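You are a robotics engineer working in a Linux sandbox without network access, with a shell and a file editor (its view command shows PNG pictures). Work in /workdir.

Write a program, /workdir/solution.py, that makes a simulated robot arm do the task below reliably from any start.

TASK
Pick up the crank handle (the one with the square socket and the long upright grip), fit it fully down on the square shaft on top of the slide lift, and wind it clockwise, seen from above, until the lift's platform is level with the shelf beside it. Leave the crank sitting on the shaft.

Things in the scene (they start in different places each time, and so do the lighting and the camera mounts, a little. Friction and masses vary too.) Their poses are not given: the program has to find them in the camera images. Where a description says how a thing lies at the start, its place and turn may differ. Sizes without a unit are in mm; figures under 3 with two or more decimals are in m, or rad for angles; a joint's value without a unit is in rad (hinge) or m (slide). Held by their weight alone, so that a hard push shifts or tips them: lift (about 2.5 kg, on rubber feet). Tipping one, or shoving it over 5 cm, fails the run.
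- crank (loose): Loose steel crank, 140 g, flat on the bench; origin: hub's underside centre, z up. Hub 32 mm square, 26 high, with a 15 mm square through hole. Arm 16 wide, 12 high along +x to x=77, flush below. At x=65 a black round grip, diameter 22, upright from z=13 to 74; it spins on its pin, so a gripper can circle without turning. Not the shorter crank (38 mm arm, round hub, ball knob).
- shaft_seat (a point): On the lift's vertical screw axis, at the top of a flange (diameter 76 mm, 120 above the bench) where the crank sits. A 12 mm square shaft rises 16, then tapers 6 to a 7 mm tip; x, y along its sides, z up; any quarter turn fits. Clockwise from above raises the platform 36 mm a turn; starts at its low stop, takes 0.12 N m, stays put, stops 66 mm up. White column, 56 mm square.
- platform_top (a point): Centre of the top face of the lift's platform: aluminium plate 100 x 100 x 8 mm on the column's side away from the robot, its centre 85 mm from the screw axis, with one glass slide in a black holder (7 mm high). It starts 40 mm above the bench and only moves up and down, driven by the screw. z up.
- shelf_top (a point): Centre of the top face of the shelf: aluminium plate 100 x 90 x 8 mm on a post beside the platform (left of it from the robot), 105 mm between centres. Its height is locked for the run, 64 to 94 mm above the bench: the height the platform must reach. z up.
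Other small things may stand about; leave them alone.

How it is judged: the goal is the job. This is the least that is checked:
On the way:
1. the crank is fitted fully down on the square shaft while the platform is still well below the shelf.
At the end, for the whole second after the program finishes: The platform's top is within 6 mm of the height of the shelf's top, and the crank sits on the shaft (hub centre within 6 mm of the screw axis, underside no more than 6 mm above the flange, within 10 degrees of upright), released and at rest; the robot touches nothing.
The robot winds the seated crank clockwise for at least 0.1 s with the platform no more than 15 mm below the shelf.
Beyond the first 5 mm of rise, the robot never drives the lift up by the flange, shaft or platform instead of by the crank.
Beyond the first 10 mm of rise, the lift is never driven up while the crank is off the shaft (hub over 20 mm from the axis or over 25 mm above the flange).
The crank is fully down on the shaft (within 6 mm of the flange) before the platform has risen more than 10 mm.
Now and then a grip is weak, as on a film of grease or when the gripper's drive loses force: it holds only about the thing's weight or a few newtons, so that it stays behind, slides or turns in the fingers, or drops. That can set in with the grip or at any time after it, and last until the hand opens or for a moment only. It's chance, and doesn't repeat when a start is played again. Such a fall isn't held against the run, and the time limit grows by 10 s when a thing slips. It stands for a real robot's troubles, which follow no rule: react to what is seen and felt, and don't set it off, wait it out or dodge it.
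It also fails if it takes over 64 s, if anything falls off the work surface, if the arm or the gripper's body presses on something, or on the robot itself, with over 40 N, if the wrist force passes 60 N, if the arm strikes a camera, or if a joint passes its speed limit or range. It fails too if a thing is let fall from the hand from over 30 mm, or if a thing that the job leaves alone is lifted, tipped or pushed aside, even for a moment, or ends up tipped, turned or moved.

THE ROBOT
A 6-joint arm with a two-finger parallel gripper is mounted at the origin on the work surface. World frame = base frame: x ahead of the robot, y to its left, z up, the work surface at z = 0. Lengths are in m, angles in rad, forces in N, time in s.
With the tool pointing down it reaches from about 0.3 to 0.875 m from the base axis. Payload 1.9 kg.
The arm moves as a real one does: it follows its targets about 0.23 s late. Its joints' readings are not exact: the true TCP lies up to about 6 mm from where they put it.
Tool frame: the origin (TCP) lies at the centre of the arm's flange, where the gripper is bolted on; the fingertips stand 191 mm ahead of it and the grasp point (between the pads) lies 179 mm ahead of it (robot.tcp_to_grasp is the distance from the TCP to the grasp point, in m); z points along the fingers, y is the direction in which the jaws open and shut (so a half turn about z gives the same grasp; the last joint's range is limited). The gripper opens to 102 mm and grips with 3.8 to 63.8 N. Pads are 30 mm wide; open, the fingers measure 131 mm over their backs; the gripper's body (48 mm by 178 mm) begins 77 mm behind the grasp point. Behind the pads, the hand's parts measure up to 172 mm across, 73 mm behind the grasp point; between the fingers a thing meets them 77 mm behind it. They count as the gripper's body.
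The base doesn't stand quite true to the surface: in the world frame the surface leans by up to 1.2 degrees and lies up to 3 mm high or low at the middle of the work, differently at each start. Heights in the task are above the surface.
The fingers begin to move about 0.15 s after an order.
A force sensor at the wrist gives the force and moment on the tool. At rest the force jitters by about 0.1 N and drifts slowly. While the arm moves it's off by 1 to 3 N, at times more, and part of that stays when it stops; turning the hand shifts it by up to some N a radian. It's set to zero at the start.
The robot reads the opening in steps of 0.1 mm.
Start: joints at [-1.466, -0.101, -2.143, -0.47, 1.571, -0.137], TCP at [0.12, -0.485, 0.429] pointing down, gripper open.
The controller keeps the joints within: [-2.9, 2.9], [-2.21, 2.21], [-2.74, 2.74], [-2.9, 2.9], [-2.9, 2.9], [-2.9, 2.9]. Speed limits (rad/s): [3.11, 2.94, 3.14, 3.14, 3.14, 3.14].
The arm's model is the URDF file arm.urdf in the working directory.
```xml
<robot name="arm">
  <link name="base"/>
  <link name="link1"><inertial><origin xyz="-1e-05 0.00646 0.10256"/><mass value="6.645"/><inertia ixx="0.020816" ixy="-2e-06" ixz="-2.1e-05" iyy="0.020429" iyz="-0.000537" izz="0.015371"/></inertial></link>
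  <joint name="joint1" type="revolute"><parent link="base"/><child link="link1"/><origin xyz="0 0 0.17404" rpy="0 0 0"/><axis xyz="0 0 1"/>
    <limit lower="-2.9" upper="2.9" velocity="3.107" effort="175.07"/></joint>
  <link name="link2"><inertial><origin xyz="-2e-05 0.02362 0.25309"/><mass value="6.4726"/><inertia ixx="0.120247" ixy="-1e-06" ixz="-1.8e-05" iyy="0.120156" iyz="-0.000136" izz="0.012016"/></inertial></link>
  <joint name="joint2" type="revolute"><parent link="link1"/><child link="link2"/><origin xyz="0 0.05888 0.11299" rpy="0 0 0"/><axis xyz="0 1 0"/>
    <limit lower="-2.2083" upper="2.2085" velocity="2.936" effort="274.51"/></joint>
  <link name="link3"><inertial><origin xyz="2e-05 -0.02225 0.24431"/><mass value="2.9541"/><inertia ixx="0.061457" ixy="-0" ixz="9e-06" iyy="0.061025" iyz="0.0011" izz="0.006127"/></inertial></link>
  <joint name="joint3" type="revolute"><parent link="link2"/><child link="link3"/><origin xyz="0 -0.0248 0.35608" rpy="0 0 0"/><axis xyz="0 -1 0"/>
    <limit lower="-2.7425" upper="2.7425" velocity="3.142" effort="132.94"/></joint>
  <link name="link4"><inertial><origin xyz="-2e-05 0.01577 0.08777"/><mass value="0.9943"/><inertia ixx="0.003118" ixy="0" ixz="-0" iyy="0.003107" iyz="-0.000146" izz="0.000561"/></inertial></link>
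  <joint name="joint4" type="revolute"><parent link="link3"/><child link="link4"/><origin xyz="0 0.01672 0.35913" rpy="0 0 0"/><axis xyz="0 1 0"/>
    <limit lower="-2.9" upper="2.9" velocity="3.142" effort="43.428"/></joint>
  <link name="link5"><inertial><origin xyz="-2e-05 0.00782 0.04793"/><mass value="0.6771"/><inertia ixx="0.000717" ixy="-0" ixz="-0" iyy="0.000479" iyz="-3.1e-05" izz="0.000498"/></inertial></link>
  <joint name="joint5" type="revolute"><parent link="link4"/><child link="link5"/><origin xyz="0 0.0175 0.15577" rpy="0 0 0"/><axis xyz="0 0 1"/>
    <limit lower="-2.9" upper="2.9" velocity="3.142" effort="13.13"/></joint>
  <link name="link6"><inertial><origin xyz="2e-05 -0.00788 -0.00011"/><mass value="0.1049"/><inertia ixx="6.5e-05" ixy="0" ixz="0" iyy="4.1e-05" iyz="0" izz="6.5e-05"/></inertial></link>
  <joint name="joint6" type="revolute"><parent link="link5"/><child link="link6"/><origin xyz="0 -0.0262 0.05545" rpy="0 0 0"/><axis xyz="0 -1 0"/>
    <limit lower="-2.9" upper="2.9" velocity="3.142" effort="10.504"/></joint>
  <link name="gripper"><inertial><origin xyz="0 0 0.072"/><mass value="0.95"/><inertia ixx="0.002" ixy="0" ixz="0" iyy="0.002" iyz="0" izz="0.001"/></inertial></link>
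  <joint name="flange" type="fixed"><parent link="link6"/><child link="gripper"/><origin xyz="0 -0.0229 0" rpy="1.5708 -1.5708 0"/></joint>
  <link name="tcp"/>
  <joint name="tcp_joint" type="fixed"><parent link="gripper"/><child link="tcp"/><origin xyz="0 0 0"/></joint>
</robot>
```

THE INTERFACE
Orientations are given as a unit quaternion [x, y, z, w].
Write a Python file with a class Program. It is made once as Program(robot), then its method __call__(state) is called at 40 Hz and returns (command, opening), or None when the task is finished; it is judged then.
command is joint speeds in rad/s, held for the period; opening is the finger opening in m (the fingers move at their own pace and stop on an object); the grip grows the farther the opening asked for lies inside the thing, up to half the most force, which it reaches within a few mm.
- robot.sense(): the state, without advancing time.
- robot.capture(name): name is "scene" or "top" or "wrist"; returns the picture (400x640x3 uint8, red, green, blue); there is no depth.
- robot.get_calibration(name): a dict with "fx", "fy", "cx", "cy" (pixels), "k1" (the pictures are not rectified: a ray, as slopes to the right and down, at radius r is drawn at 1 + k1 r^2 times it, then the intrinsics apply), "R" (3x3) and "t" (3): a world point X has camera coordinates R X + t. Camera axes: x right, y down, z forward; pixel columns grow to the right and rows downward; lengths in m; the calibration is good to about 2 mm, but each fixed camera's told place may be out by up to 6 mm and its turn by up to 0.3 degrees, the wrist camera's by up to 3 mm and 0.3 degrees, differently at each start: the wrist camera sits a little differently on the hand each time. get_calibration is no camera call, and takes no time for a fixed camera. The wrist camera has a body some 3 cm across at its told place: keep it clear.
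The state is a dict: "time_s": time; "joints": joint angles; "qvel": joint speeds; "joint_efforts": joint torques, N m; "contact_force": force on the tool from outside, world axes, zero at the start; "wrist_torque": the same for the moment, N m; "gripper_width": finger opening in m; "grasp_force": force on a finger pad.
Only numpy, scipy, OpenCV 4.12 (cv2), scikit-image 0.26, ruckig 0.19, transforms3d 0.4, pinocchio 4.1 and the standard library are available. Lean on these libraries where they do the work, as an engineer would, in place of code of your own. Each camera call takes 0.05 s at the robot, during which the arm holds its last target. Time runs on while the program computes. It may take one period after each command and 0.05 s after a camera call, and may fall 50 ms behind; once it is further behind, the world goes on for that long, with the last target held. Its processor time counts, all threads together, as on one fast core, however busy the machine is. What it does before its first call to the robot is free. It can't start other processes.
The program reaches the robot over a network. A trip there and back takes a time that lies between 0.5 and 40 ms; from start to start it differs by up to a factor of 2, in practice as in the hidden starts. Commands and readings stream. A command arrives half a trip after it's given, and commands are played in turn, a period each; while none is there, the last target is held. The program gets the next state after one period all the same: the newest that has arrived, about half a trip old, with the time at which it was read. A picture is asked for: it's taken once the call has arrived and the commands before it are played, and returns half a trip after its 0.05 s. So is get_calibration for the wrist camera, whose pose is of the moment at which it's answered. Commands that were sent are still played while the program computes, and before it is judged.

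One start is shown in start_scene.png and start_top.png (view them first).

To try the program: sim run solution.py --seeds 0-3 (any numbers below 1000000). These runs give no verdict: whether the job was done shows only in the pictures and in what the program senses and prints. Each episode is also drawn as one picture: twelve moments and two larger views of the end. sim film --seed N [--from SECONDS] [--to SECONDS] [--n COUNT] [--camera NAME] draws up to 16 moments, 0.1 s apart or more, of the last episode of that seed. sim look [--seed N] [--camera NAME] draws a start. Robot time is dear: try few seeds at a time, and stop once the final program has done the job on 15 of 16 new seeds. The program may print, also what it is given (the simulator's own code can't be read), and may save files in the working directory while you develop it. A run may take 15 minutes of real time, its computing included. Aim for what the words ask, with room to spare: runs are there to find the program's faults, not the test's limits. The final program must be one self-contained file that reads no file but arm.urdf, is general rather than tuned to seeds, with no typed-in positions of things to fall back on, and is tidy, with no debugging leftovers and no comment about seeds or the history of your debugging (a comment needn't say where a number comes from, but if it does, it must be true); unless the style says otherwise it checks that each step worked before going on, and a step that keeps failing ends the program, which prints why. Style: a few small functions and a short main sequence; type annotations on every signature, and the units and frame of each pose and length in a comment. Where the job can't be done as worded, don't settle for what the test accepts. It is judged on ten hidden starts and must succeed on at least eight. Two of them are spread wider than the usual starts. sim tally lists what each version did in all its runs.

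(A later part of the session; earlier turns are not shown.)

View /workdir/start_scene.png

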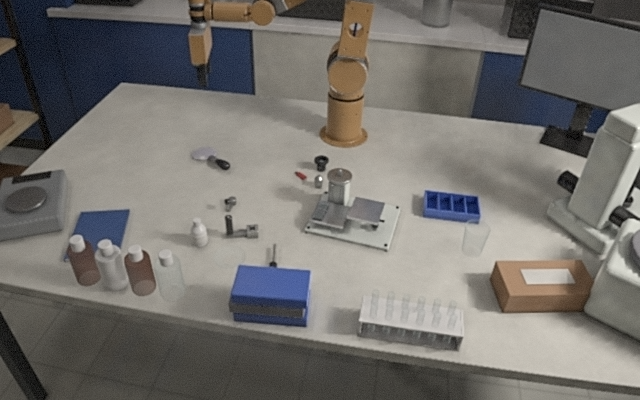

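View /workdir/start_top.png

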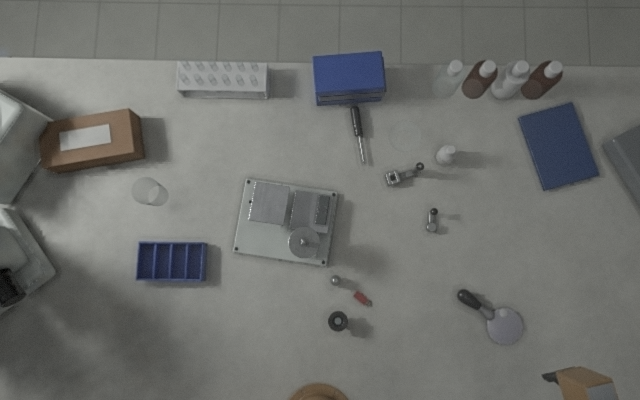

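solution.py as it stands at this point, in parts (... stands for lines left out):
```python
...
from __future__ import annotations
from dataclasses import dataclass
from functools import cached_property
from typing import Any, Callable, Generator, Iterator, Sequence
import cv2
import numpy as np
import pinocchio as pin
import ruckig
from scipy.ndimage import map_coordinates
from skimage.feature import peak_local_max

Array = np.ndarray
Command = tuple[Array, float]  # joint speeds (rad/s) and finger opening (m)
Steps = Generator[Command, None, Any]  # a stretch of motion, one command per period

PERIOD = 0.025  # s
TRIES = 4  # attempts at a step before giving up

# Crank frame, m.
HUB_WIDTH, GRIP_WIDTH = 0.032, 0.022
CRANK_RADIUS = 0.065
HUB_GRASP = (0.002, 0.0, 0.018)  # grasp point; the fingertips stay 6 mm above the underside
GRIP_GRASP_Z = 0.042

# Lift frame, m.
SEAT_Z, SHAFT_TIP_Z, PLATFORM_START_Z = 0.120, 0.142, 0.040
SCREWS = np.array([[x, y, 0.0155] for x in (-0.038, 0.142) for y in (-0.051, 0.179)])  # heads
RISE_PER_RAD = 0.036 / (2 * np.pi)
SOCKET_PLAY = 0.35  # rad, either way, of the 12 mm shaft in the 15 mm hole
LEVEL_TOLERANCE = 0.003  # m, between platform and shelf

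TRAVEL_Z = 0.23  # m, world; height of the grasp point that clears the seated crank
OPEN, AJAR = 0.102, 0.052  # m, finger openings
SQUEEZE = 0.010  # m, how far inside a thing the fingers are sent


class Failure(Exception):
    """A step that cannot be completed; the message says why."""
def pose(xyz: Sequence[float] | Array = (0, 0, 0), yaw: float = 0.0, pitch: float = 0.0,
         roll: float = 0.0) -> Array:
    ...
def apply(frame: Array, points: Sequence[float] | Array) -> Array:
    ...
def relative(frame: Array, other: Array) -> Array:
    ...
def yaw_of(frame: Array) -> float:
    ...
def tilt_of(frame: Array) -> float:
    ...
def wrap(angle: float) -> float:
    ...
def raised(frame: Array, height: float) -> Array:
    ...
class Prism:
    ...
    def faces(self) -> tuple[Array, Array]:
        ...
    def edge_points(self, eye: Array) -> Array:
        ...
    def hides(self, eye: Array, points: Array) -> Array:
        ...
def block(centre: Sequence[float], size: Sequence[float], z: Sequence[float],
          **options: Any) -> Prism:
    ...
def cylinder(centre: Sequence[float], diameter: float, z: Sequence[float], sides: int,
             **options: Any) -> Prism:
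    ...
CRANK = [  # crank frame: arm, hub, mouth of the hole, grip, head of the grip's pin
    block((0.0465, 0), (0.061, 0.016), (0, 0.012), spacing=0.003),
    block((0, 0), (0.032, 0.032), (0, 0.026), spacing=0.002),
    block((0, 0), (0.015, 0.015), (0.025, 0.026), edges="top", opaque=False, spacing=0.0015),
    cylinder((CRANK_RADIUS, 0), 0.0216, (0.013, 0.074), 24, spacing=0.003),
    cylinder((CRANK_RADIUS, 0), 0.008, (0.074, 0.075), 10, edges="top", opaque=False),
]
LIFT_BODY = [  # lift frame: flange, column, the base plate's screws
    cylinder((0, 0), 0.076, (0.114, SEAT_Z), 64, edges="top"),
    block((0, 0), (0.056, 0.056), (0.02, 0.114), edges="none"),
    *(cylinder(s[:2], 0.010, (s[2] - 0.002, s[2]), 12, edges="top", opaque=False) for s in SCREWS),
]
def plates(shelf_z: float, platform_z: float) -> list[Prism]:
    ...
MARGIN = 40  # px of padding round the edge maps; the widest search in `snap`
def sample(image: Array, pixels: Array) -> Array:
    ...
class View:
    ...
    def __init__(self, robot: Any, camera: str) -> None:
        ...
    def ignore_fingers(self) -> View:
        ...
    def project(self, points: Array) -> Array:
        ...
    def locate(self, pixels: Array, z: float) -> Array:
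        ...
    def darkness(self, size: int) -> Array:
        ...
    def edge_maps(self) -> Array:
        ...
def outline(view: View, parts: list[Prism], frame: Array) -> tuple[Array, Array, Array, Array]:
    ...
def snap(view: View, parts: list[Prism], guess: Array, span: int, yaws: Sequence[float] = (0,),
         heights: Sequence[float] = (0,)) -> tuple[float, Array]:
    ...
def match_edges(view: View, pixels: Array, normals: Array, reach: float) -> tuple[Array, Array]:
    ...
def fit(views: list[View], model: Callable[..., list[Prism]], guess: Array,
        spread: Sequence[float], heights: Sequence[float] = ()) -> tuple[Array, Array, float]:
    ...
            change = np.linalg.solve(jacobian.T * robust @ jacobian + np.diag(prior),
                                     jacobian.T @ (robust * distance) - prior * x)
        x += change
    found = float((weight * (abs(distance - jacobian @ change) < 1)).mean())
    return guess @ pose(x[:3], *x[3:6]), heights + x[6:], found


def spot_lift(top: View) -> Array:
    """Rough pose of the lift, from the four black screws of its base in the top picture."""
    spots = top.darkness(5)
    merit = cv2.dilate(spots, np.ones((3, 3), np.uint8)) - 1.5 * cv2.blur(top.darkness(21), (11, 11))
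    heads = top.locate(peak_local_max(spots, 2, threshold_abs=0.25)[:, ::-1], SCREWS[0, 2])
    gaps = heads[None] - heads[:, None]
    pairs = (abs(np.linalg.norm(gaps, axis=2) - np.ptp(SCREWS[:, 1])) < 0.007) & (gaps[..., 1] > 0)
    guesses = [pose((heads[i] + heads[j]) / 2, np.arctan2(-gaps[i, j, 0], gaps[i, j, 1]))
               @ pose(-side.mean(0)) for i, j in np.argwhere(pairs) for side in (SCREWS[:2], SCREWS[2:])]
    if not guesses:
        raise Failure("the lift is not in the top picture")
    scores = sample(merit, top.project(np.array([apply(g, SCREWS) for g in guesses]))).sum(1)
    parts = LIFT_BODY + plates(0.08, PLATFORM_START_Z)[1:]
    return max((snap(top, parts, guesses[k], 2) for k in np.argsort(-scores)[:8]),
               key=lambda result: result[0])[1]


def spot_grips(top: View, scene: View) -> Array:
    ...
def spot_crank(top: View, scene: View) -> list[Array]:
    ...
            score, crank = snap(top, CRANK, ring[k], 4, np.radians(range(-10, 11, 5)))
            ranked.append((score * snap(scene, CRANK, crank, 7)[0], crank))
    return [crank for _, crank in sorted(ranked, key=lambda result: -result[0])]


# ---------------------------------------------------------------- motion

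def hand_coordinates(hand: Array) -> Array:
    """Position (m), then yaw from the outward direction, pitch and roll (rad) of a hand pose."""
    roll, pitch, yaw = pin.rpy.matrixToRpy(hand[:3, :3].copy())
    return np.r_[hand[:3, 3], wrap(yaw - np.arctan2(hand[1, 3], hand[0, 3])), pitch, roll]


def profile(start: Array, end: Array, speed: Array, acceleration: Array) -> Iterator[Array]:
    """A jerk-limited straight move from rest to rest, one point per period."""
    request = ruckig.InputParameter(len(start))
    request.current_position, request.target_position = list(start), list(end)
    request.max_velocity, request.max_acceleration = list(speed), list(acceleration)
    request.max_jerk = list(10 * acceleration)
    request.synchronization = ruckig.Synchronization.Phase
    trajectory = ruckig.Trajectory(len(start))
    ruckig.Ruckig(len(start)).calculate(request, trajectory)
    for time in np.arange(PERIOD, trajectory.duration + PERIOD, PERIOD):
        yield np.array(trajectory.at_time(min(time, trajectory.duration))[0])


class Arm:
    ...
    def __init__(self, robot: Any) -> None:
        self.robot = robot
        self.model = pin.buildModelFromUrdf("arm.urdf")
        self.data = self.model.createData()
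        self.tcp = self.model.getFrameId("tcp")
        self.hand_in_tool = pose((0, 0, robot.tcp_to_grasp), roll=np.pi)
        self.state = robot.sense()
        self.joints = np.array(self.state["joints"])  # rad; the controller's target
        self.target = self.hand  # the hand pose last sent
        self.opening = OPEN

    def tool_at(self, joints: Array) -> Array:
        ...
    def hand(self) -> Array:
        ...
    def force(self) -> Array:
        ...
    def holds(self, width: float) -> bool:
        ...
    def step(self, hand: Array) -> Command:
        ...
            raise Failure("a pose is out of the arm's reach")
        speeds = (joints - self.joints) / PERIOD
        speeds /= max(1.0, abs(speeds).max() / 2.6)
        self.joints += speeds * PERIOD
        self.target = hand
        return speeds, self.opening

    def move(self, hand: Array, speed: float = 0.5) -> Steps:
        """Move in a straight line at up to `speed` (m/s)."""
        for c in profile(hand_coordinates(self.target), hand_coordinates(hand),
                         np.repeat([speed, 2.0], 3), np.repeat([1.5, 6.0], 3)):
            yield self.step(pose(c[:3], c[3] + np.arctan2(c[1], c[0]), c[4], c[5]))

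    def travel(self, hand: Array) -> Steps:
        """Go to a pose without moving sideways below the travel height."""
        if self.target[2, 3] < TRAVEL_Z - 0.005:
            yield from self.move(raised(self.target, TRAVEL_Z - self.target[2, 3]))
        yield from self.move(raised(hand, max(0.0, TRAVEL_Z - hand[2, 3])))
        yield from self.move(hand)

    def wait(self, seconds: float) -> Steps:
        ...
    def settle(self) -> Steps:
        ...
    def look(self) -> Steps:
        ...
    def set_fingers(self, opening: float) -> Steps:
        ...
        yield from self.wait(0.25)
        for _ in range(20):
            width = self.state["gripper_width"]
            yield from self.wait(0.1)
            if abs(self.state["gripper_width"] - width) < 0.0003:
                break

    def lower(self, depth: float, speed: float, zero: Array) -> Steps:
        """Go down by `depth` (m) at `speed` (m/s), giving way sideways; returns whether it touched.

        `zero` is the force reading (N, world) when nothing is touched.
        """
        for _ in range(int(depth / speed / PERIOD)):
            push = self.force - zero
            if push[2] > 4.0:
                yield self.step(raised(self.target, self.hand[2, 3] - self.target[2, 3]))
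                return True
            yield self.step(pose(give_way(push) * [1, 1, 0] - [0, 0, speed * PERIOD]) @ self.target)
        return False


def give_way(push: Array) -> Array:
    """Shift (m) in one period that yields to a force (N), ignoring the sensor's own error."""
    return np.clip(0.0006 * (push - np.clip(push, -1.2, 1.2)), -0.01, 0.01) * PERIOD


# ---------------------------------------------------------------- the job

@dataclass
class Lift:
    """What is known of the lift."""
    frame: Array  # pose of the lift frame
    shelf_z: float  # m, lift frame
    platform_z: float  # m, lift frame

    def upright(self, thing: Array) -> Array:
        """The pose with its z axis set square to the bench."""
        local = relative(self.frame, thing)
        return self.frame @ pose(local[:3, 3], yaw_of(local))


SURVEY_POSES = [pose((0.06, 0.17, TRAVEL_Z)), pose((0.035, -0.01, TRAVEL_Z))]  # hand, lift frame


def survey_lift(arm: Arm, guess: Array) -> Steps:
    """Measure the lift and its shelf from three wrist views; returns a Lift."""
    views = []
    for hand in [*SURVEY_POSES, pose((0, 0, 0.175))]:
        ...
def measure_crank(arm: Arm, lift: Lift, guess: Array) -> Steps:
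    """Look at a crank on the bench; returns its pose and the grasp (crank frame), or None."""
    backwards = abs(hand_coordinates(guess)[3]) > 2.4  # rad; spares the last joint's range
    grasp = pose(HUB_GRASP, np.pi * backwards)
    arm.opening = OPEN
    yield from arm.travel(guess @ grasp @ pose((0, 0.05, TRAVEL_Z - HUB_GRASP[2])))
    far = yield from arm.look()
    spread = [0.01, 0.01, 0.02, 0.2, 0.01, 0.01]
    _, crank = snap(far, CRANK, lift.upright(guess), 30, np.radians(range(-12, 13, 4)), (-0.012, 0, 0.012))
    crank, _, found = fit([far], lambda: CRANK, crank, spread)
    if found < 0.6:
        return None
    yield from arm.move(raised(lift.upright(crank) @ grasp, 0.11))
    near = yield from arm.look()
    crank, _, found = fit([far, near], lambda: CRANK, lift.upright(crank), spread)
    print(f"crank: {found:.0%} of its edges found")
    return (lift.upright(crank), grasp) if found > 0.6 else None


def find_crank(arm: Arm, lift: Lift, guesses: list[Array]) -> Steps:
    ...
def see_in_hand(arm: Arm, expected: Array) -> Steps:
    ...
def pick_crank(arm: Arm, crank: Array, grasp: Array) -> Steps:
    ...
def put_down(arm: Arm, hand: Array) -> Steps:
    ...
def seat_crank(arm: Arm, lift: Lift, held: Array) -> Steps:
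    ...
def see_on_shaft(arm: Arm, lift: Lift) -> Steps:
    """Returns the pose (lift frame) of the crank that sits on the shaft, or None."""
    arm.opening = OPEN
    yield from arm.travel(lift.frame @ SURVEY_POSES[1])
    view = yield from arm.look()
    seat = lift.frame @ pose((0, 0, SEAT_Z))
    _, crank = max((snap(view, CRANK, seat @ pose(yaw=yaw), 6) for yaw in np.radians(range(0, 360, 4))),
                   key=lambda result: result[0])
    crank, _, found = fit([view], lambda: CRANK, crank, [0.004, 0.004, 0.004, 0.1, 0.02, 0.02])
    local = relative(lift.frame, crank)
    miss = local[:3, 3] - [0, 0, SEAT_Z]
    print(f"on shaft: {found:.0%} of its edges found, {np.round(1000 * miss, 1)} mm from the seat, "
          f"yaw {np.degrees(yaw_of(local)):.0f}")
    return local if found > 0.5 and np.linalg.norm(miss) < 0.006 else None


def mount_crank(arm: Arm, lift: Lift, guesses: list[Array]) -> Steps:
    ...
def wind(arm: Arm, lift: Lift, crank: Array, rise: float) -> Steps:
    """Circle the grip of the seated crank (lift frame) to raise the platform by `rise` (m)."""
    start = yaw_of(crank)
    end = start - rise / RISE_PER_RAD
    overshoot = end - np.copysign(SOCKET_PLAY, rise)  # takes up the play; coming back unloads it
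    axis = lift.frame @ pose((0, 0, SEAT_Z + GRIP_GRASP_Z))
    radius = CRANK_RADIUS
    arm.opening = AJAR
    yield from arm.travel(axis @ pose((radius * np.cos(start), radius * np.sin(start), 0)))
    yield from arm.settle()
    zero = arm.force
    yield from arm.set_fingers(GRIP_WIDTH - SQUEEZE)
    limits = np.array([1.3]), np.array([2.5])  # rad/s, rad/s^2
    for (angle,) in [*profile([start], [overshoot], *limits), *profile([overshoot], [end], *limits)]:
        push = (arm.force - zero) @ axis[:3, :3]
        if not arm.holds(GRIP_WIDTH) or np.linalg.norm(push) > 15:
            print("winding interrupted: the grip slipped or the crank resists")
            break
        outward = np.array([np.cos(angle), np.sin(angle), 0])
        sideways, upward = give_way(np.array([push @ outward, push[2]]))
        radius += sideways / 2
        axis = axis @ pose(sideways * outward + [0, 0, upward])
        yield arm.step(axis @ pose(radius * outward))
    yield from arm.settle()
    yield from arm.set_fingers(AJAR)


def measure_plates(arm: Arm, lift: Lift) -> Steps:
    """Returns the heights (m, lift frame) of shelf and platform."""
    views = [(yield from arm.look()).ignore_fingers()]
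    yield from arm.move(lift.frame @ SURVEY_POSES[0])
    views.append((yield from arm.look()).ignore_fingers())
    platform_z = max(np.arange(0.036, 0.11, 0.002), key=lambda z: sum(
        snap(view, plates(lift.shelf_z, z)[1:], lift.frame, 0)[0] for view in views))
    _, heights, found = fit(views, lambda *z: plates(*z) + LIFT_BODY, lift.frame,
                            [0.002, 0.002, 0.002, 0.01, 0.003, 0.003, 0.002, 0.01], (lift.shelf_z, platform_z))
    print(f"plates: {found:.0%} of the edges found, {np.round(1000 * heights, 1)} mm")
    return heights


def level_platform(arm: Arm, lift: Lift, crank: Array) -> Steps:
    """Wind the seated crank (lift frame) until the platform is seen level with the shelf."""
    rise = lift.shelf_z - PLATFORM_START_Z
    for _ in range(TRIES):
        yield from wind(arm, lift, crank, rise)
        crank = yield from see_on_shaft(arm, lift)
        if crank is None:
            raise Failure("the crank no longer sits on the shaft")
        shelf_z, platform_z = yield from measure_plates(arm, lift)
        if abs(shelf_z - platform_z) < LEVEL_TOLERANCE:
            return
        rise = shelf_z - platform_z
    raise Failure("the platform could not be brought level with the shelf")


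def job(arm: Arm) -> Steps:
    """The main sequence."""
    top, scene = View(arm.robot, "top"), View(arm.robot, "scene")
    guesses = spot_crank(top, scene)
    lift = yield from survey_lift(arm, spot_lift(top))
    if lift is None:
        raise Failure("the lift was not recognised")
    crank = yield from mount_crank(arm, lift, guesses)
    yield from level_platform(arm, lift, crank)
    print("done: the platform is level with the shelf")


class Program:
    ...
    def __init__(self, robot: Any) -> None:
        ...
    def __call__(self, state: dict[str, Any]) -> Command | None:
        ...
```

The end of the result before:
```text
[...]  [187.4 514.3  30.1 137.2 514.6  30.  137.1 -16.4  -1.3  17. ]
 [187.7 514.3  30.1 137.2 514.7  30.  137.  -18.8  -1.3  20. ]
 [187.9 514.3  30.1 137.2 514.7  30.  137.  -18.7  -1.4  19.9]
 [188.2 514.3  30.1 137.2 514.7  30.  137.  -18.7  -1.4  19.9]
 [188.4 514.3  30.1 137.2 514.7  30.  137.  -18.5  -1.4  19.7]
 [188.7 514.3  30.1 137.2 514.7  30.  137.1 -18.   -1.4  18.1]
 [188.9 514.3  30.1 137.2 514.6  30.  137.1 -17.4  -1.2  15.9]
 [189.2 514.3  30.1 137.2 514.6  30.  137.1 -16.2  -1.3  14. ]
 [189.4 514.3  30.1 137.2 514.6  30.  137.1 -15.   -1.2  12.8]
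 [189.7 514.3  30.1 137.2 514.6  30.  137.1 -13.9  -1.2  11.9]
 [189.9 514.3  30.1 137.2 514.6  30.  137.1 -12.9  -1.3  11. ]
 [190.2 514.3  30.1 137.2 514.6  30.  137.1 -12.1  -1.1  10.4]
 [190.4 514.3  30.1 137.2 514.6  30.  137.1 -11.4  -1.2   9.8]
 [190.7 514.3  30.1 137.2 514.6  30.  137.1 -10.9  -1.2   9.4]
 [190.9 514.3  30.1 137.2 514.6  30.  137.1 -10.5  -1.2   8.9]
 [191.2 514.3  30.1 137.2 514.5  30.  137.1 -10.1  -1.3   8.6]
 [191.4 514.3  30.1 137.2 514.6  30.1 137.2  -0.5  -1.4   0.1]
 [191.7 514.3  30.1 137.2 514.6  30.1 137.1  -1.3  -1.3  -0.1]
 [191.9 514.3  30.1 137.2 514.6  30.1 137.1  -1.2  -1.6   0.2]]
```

```bash
cd /workdir; python3 - <<'E'
s=open('solution.py').read()
def rep(a,b):
    global s
    assert s.count(a)==1,a
    s=s.replace(a,b)
def sect(a,b,new):
    global s
    i=s.index(a);j=s.index(b,i);s=s[:i]+new+s[j:]
rep("SOCKET_PLAY = 0.35  # rad, either way, of the 12 mm shaft in the 15 mm hole","LOST_MOTION = 0.5  # rad that the grip goes round before the screw follows: socket play and flex")
rep("np.copysign(SOCKET_PLAY, rise)  # takes up the play; coming back unloads it","np.copysign(LOST_MOTION, rise)  # coming back from it unloads the crank")
rep("TRAVEL_Z = 0.23  # m, world; height of the grasp point that clears the seated crank",
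"TRAVEL_Z = 0.24  # m, world; height of the grasp point that clears the lift and the seated crank\nREACH = 0.82  # m from the base axis; the farthest the hand goes to take a picture")
rep("CRANK_RADIUS = 0.065\n","CRANK_RADIUS = 0.065\nARM_END = (0.077, 0.0, 0.0)  # lower edge of the arm's end\n")
sect("def hand_coordinates","def profile",'''def hand_coordinates(hand: Array) -> Array:
    """A hand pose as radius, z (m), bearing, yaw from that bearing, pitch and roll (rad)."""
    x, y, z = hand[:3, 3]
    roll, pitch, yaw = pin.rpy.matrixToRpy(hand[:3, :3].copy())
    return np.array([np.hypot(x, y), z, np.arctan2(y, x), wrap(yaw - np.arctan2(y, x)), pitch, roll])


def within_reach(hand: Array) -> Array:
    """The hand pose, drawn towards the base if it is too far out."""
    radius = np.hypot(*hand[:2, 3])
    return pose(hand[:3, 3] * [1, 1, 0] * min(0.0, REACH / radius - 1)) @ hand


''')
sect("def profile","    request = ruckig",'''def profile(start: Sequence[float] | Array, end: Sequence[float] | Array, speed: Array,
            acceleration: Array) -> Iterator[Array]:
    """A jerk-limited move of some coordinates from rest to rest, one point per period."""
''')
sect("    def move(","    def travel",'''    def move(self, hand: Array, speed: float = 0.5) -> Steps:
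        """Move to a hand pose at about `speed` (m/s), on an arc round the base."""
        for radius, z, bearing, yaw, pitch, roll in profile(
                hand_coordinates(self.target), hand_coordinates(hand),
                np.array([speed, speed, 2 * speed, 2, 1, 1]), np.array([1.5, 1.5, 2.5, 6, 3, 3])):
            yield self.step(pose(yaw=bearing) @ pose((radius, 0, z), yaw, pitch, roll))

''')
rep("        self.opening = OPEN\n","        self.home = self.hand  # a hand pose that leaves the fixed cameras a clear view\n        self.opening = OPEN  # m\n")
sect("    def lower(","def give_way",'''    def lower(self, stages: Sequence[tuple[float, float]]) -> Steps:
        """Go down in stages of (depth in m, speed in m/s), giving way sideways, until a touch.

        Returns the hand's pose at the touch, or None if there was none.
        """
        yield from self.settle()
        zero = self.force
        drops = [speed * PERIOD for depth, speed in stages for _ in range(round(depth / speed / PERIOD))]
        for drop in drops + [0.0] * 10:  # the arm is still catching up in the last periods
            push = self.force - zero
            if push[2] > 3.5:
                touch = self.hand
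                yield self.step(raised(self.target, touch[2, 3] + 0.001 - self.target[2, 3]))
                return touch
            yield self.step(pose(give_way(push) * [1, 1, 0] - [0, 0, drop]) @ self.target)
        return None


''')
rep('''def spot_lift(''','''def fit_crank(view: View, guesses: list[Array], span: int,
              spread: Sequence[float]) -> tuple[Array, float]:
    """The crank's pose, within `span` px of one of the guesses, and the share of edges found."""
    _, crank = max((snap(view, CRANK, guess, span) for guess in guesses), key=lambda result: result[0])
    crank, _, found = fit([view], lambda: CRANK, crank, spread)
    return crank, found


def spot_lift(''')
sect("SURVEY_POSES =","def wind(",'''OVER_SHELF = pose((0.06, 0.17, TRAVEL_Z))  # hand poses for pictures, lift frame
OVER_COLUMN = pose((0.035, -0.01, TRAVEL_Z))
OVER_SHAFT = pose((0, 0, 0.175))


def view_lift(arm: Arm, frame: Array, hands: list[Array]) -> Steps:
    """Returns wrist views from these hand poses, which are given in the lift's frame."""
    views = []
    for hand in hands:
        yield from arm.move(within_reach(frame @ hand))
        views.append((yield from arm.look()).ignore_fingers())
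    return views


def plate_height(views: list[View], frame: Array, index: int) -> float:
    """Rough height (m, lift frame) of the shelf (index 0) or the platform (index 1)."""
    return max(np.arange(0.036, 0.11, 0.002), key=lambda z: sum(
        snap(view, [plates(z, z)[index]], frame, 0)[0] for view in views))


def survey_lift(arm: Arm, guess: Array) -> Steps:
    """Measure the lift, near the guessed pose, and its shelf's height; returns a Lift."""
    parts = LIFT_BODY + plates(0, PLATFORM_START_Z)[1:]
    spread = [0.01, 0.01, 0.02, 0.1, 0.02, 0.02]
    for _ in range(TRIES):
        views = yield from view_lift(arm, guess, [OVER_SHELF, OVER_COLUMN, OVER_SHAFT])
        _, frame = snap(views[1], parts, guess, 36, np.radians([-2, 0, 2]), np.linspace(-0.012, 0.012, 5))
        frame, _, _ = fit(views, lambda: parts, frame, spread)
        frame, heights, found = fit(views, lambda *z: plates(*z) + LIFT_BODY, frame, spread + [0.01, 1e-4],
                                    (plate_height(views, frame, 0), PLATFORM_START_Z))
        print(f"lift: {found:.0%} of edges found, shelf at {1000 * heights[0]:.1f} mm")
        if found > RECOGNISED:
            return Lift(frame, heights[0])
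        yield from arm.move(guess @ OVER_COLUMN)
    raise Failure("the lift was not recognised from close up")


def measure_crank(arm: Arm, lift: Lift, guess: Array) -> Steps:
    """Look at a crank on the bench; returns its pose and the grasp (crank frame), or None."""
    backwards = abs(hand_coordinates(guess)[3]) > 2.4  # rad; spares the last joint's range
    grasp = pose(HUB_GRASP, np.pi * backwards)
    arm.opening = OPEN
    yield from arm.travel(within_reach(guess @ grasp @ pose((0, 0.05, TRAVEL_Z - HUB_GRASP[2]))))
    far = yield from arm.look()
    spread = [0.01, 0.01, 0.02, 0.2, 0.01, 0.01]
    _, crank = snap(far, CRANK, lift.upright(guess), 36, np.radians(range(-16, 17, 4)), (-0.012, 0, 0.012))
    crank, _, found = fit([far], lambda: CRANK, crank, spread)
    if found > RECOGNISED:
        yield from arm.move(raised(lift.upright(crank) @ grasp, 0.11))
        near = yield from arm.look()
        crank, _, found = fit([far, near], lambda: CRANK, lift.upright(crank), spread)
    print(f"crank: {found:.0%} of edges found")
    return (lift.upright(crank), grasp) if found > RECOGNISED else None


def find_crank(arm: Arm, lift: Lift, guesses: list[Array]) -> Steps:
    """Try the guessed poses, then search afresh; returns the crank's pose and the grasp."""
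    for search in (False, True):
        if search:
            yield from arm.travel(arm.home)
            yield from arm.settle()
            guesses = spot_crank(View(arm.robot, "top"), View(arm.robot, "scene"))
        for guess in guesses[:3]:
            result = yield from measure_crank(arm, lift, guess)
            if result is not None:
                return result
    raise Failure("no crank stands upright on the bench")


def swung(grasp: Array, angle: float, slide: float = 0.0) -> Array:
    """The crank's pose (hand frame) once it has swung (rad) and slid (m) down in the fingers."""
    return pose((0, 0, -slide), yaw_of(grasp), angle) @ pose(-grasp[:3, 3])


def is_firm(held: Array | None, grasp: Array) -> bool:
    """Whether the held crank (hand frame) is still where the grasp (crank frame) put it."""
    return held is not None and tilt_of(held) < 0.1 and np.linalg.norm((grasp @ held)[:3, 3]) < 0.006


def see_in_hand(arm: Arm, grasp: Array) -> Steps:
    """Returns the held crank's pose (hand frame), or None if the fingers are empty."""
    view = yield from arm.look()
    if not arm.holds(HUB_WIDTH):
        print("the crank is not in the hand")
        return None
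    hand, spread = arm.hand, [0.004, 0.004, 0.004, 0.02, 0.1, 0.02]
    crank, found = fit_crank(view, [hand @ swung(grasp, 0)], 10, spread)
    if found < 0.7:
        crank, found = fit_crank(view, [hand @ swung(grasp, angle, slide) for slide in (0, 0.007, 0.014)
                                        for angle in np.radians(range(0, 91, 5))], 10, spread)
    held = relative(hand, crank) if found > 0.45 else swung(grasp, np.pi / 2)  # unseen: assume it hangs
    print(f"in hand: {found:.0%} of edges found, at {np.round(1000 * held[:3, 3], 1)} mm, "
          f"leaning {np.degrees(tilt_of(held)):.1f} deg")
    return held


def pick_crank(arm: Arm, crank: Array, grasp: Array) -> Steps:
    """Take the crank by its hub and lift it a little; returns its pose (hand frame) or None."""
    arm.opening = AJAR
    yield from arm.move(raised(crank @ grasp, 0.004))
    if (yield from arm.lower([(0.004, 0.01)])) is not None:
        yield from arm.move(raised(arm.target, 0.004))
    yield from arm.set_fingers(HUB_WIDTH - SQUEEZE)
    yield from arm.move(raised(arm.target, 0.015), 0.1)
    return (yield from see_in_hand(arm, grasp))


def put_down(arm: Arm, place: Array, grasp: Array, held: Array) -> Steps:
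    """Stand the held crank (hand frame) back at its place, however far it has swung down.

    The end of the arm is set on the bench, and the hub is lowered round it in a light grip.
    """
    grasp_point = np.linalg.inv(held)[:3, 3]  # m, crank frame

    def hand_at(angle: float) -> Array:
        """Pose of the hand when the crank leans by `angle` (rad) on the end of its arm."""
        leaning = pose(ARM_END, pitch=angle) @ pose(np.negative(ARM_END))
        return place @ pose(apply(leaning, grasp_point), yaw_of(grasp))

    lean = tilt_of(held)
    nearby = np.linalg.norm(arm.target[:3, 3] - hand_at(lean)[:3, 3]) < 0.03
    yield from (arm.move if nearby else arm.travel)(raised(hand_at(lean), 0.006))
    yield from arm.lower([(0.007, 0.008)])
    arm.opening = arm.state["gripper_width"] - 0.0003
    for (angle,) in profile([lean], [0.03], np.array([0.7]), np.array([2.0])):
        if np.linalg.norm(arm.force) > 20:
            break
        yield arm.step(hand_at(angle))
    yield from arm.settle()
    yield from arm.set_fingers(AJAR)


def seat_crank(arm: Arm, lift: Lift, grasp: Array, held: Array) -> Steps:
    """Carry the held crank (hand frame) to the shaft, put it down on it and let go.

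    Returns the crank's pose (hand frame) if it is still in the hand, else None.
    """
    for twist in (0.0, 0.5, -0.5):  # rad; the shaft starts square to the lift
        seat = lift.frame @ pose((0, 0, SEAT_Z), yaw_of(grasp) + twist)
        above = seat @ np.linalg.inv(held)
        yield from arm.travel(raised(above, TRAVEL_Z - above[2, 3]))
        held = yield from see_in_hand(arm, grasp)
        if not is_firm(held, grasp):
            break
        yield from arm.move(seat @ pose((0, 0, SHAFT_TIP_Z - SEAT_Z + 0.005)) @ np.linalg.inv(held))
        touch = yield from arm.lower([(0.014, 0.009), (0.009, 0.02), (0.009, 0.005)])  # taper, shaft, seat
        gap = relative(seat, (arm.hand if touch is None else touch) @ held)[2, 3]
        print(f"hub stopped {1000 * gap:.1f} mm above the seat")
        if gap < 0.005:
            yield from arm.set_fingers(AJAR)
            return None
    return held


def see_on_shaft(arm: Arm, lift: Lift) -> Steps:
    """Returns the pose (lift frame) of the crank if it sits fully down on the shaft, else None."""
    yield from arm.travel(lift.frame @ OVER_COLUMN)
    arm.opening = OPEN
    view = yield from arm.look()
    crank, found = fit_crank(view, [lift.frame @ pose((0, 0, SEAT_Z), yaw)
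                                    for yaw in np.radians(range(0, 360, 4))],
                             6, [0.004, 0.004, 0.004, 0.1, 0.02, 0.02])
    local = relative(lift.frame, crank)
    miss = local[:3, 3] - [0, 0, SEAT_Z]
    print(f"on shaft: {found:.0%} of edges found, {np.round(1000 * miss, 1)} mm from the seat, "
          f"yaw {np.degrees(yaw_of(local)):.0f}")
    return local if found > 0.5 and np.linalg.norm(miss) < 0.006 else None


def mount_crank(arm: Arm, lift: Lift, guesses: list[Array]) -> Steps:
    """Bring the crank from the bench onto the shaft; returns its pose there (lift frame)."""
    for _ in range(TRIES):
        place, grasp = yield from find_crank(arm, lift, guesses)
        guesses = [place]
        held = yield from pick_crank(arm, place, grasp)
        if is_firm(held, grasp):
            held = yield from seat_crank(arm, lift, grasp, held)
            if held is None:
                crank = yield from see_on_shaft(arm, lift)
                if crank is not None:
                    return crank
                guesses = []
        if held is not None:
            yield from put_down(arm, place, grasp, held)
    raise Failure("the crank could not be fitted on the shaft")


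''')
rep("    platform_z: float  # m, lift frame\n","")
rep("TRIES = 4  # attempts at a step before giving up\n","TRIES = 4  # attempts at a step before giving up\nRECOGNISED = 0.55  # share of a model's edges that must be found in the pictures\n")
sect("def measure_plates","def level_platform",'''def measure_gap(arm: Arm, lift: Lift) -> Steps:
    """Returns how far (m) the platform is seen to be below the shelf."""
    views = yield from view_lift(arm, lift.frame, [OVER_COLUMN, OVER_SHELF])
    _, heights, found = fit(views, lambda *z: plates(*z) + LIFT_BODY, lift.frame,
                            [0.002, 0.002, 0.002, 0.01, 0.003, 0.003, 0.002, 0.01],
                            (lift.shelf_z, plate_height(views, lift.frame, 1)))
    print(f"plates: {found:.0%} of edges found, shelf and platform at {np.round(1000 * heights, 1)} mm")
    if found < RECOGNISED:
        raise Failure("the lift is no longer where it was")
    return heights[0] - heights[1]


''')
sect("        shelf_z, platform_z = yield","    raise Failure(\"the platform could",'''        rise = yield from measure_gap(arm, lift)
        if abs(rise) < LEVEL_TOLERANCE:
            return
''')
rep('''    if lift is None:
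        raise Failure("the lift was not recognised")
''','')
rep('''    yield from arm.travel(lift.frame @ OVER_COLUMN)
    arm.opening = OPEN
''','''    arm.opening = OPEN
    yield from arm.travel(lift.frame @ OVER_COLUMN)
''')
open('solution.py','w').write(s)
E
cat > mk.py <<'E'
import sys
inj={
'A':"if n==1 and s.ph=='lift': o=.0335",
'B':"if n==1 and s.ph=='lift' and s.arm.hand[2,3]>.15:\n        s.k+=1\n        if s.k<=KK: o=OO",
'C':"if n==1 and s.ph=='lift' and s.arm.hand[2,3]>ZZ:\n        s.k+=1\n        if s.k<=12: o=.04",
'D':"if n==1 and s.hi and s.ph=='lift' and s.arm.hand[2,3]<s.z0+.137:\n        o=.034",
'E':"if o<.015 and s.arm.holds(.022) or 100<s.k<130:\n        s.k+=1\n        if 100<s.k<130: o=.03"}
def mk(name,m,**kw):
    b=inj[m]
    for k,v in kw.items(): b=b.replace(k,str(v))
    open(name,'w').write(open('solution.py').read()+open('wrap.txt').read()+'''
def POST(s,st,c):
    v,o=c
    if not hasattr(s,'ph'): s.ph='';s.n=0;s.k=0;s.hi=False
    if abs(o-.022)<1e-6 and s.ph=='': s.n+=1;s.ph='lift';s.z0=s.arm.hand[2,3]
    if o>.05: s.ph=''
    if s.ph and s.arm.hand[2,3]>.2: s.hi=True
    n=s.n
    '''+b+'''
    return v,o
''')
mk('fA.py','A');mk('fB.py','B',KK=200,OO=.0319);mk('fC.py','C',ZZ=.1);mk('fD.py','D');mk('fE.py','E')
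E
python3 mk.py; mv rec/* old; python3 - <<'E'
from solution import *
class R:
    tcp_to_grasp=.1794
    def sense(s): return dict(joints=[-1.466,-0.101,-2.143,-0.47,1.571,-0.137])
for z in (.24,.02):
  for r in (.27,.3,.33,.8,.82,.85,.87,.9):
    a=Arm(R())
    try:
        m=max(abs(c[0]).max() for c in a.move(pose((r,0,z))));print(z,r,round(m,2),a.joints.round(2))
    except Exception as e: print(z,r,e)
E
for m in A B D E; do echo == $m; sim run f$m.py --seeds 4 | grep -v '^1 run'; done
```

```text
0.24 0.27 0.94 [-0.26 -1.05 -2.61  0.01  1.57 -0.26]
0.24 0.3 0.95 [-0.23 -0.88 -2.58 -0.12  1.57 -0.23]
0.24 0.33 0.96 [-0.21 -0.73 -2.54 -0.24  1.57 -0.21]
0.24 0.8 1.05 [-0.09  0.73 -1.08 -0.24  1.57 -0.09]
0.24 0.82 1.08 [-0.08  0.79 -0.97 -0.19  1.57 -0.08]
0.24 0.85 1.3 [-0.08  0.9  -0.78 -0.11  1.57 -0.08]
0.24 0.87 1.49 [-0.08  0.99 -0.62 -0.04  1.57 -0.08]
0.24 0.9 1.92 [-0.08  1.19 -0.25  0.14  1.57 -0.08]
0.02 0.27 a pose is out of the arm's reach
0.02 0.3 a pose is out of the arm's reach
0.02 0.33 a pose is out of the arm's reach
0.02 0.8 1.05 [-0.09  1.03 -1.22 -0.67  1.57 -0.09]
0.02 0.82 1.05 [-0.08  1.07 -1.11 -0.62  1.57 -0.08]
0.02 0.85 1.24 [-0.08  1.16 -0.94 -0.53  1.57 -0.08]
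0.02 0.87 1.39 [-0.08  1.22 -0.81 -0.46  1.57 -0.08]
0.02 0.9 1.7 [-0.08  1.35 -0.56 -0.34  1.57 -0.08]
== A
seed 4: ran (47.56 s, 1.52 s of it while the program computed)
  peaks (forces smoothed over 0.04 s; joint_speed as a share of its limit): {'wrist_N': 11.96, 'joint_speed': 0.49}
  printed:
    5.7 lift: 82% of edges found, shelf at 79.6 mm
    9.6 crank: 82% of edges found
    12.9 in hand: 68% of edges found, at [ -2.4  -0.8 -34.1] mm, leaning 0.6 deg
    19.4 crank: 85% of edges found
    22.6 in hand: 83% of edges found, at [ -2.4  -0.4 -19.1] mm, leaning 0.5 deg
    25.2 in hand: 78% of edges found, at [ -2.7  -0.2 -19.2] mm, leaning 0.5 deg
    29.9 hub stopped -0.6 mm above the seat
    32.0 on shaft: 87% of edges found, [ 0.4  0.  -2. ] mm from the seat, yaw -0
    43.9 on shaft: 80% of edges found, [-1.5  1.3 -1.8] mm from the seat, yaw -37
    45.9 plates: 83% of edges found, shelf and platform at [80.  78.3] mm
    45.9 done: the platform is level with the shelf
    45.9 rec/241755344.pkl
seed 4 drawn, picture: /workdir/pics/film_29_4.png
== B
seed 4: ran (37.68 s, 1.25 s of it while the program computed)
  peaks (forces smoothed over 0.04 s; joint_speed as a share of its limit): {'wrist_N': 12.02, 'joint_speed': 0.49}
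  printed:
    5.6 lift: 82% of edges found, shelf at 79.6 mm
    9.5 crank: 83% of edges found
    12.8 in hand: 84% of edges found, at [ -2.6  -0.4 -19.5] mm, leaning 0.9 deg
    15.4 in hand: 80% of edges found, at [ -2.7  -0.1 -19.8] mm, leaning 0.5 deg
    20.0 hub stopped -0.5 mm above the seat
    22.1 on shaft: 85% of edges found, [ 0.5  0.1 -1.9] mm from the seat, yaw 0
    34.1 on shaft: 78% of edges found, [-1.3  1.3 -2. ] mm from the seat, yaw -37
    36.0 plates: 83% of edges found, shelf and platform at [80.  78.3] mm
    36.0 done: the platform is level with the shelf
    36.0 rec/304694142.pkl
seed 4 drawn, picture: /workdir/pics/film_30_4.png
== D
seed 4: ran (38.53 s, 1.27 s of it while the program computed)
  peaks (forces smoothed over 0.04 s; joint_speed as a share of its limit): {'wrist_N': 8.51, 'joint_speed': 0.49}
  printed:
    5.7 lift: 82% of edges found, shelf at 79.7 mm
    9.7 crank: 82% of edges found
    12.9 in hand: 82% of edges found, at [ -2.5  -0.4 -19.4] mm, leaning 0.9 deg
    15.4 in hand: 79% of edges found, at [ -2.7  -0.2 -19.8] mm, leaning 0.5 deg
    20.8 hub stopped -4.3 mm above the seat
    22.9 on shaft: 84% of edges found, [ 0.7 -0.5 -1.8] mm from the seat, yaw -0
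    34.9 on shaft: 79% of edges found, [-1.5  1.1 -1.8] mm from the seat, yaw -38
    36.9 plates: 85% of edges found, shelf and platform at [80.1 78.5] mm
    36.9 done: the platform is level with the shelf
    36.9 rec/378214404.pkl
seed 4 drawn, picture: /workdir/pics/film_31_4.png
== E
seed 4: ran (56.26 s, 1.85 s of it while the program computed)
  peaks (forces smoothed over 0.04 s; joint_speed as a share of its limit): {'wrist_N': 12.34, 'joint_speed': 0.49}
  printed:
    5.8 lift: 81% of edges found, shelf at 79.6 mm
    9.7 crank: 83% of edges found
    12.9 in hand: 83% of edges found, at [ -2.6  -0.3 -19.5] mm, leaning 0.9 deg
    15.5 in hand: 79% of edges found, at [ -2.8  -0.2 -19.9] mm, leaning 0.5 deg
    20.1 hub stopped -0.6 mm above the seat
    22.2 on shaft: 85% of edges found, [ 0.5  0.1 -1.8] mm from the seat, yaw -0
    27.1 winding interrupted: the grip slipped or the crank resists
    30.0 on shaft: 76% of edges found, [-1.2 -0.1 -2.6] mm from the seat, yaw -152
    31.9 plates: 83% of edges found, shelf and platform at [79.8 50.1] mm
    43.2 on shaft: 73% of edges found, [-1.  -0.8 -0.3] mm from the seat, yaw -90
    45.2 plates: 85% of edges found, shelf and platform at [79.8 83.5] mm
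    52.7 on shaft: 79% of edges found, [-1.4 -1.9 -1.1] mm from the seat, yaw -51
    54.7 plates: 82% of edges found, shelf and platform at [80.  79.9] mm
    54.7 done: the platform is level with the shelf
    54.7 rec/552610478.pkl
seed 4 drawn, picture: /workdir/pics/film_32_4.png
```

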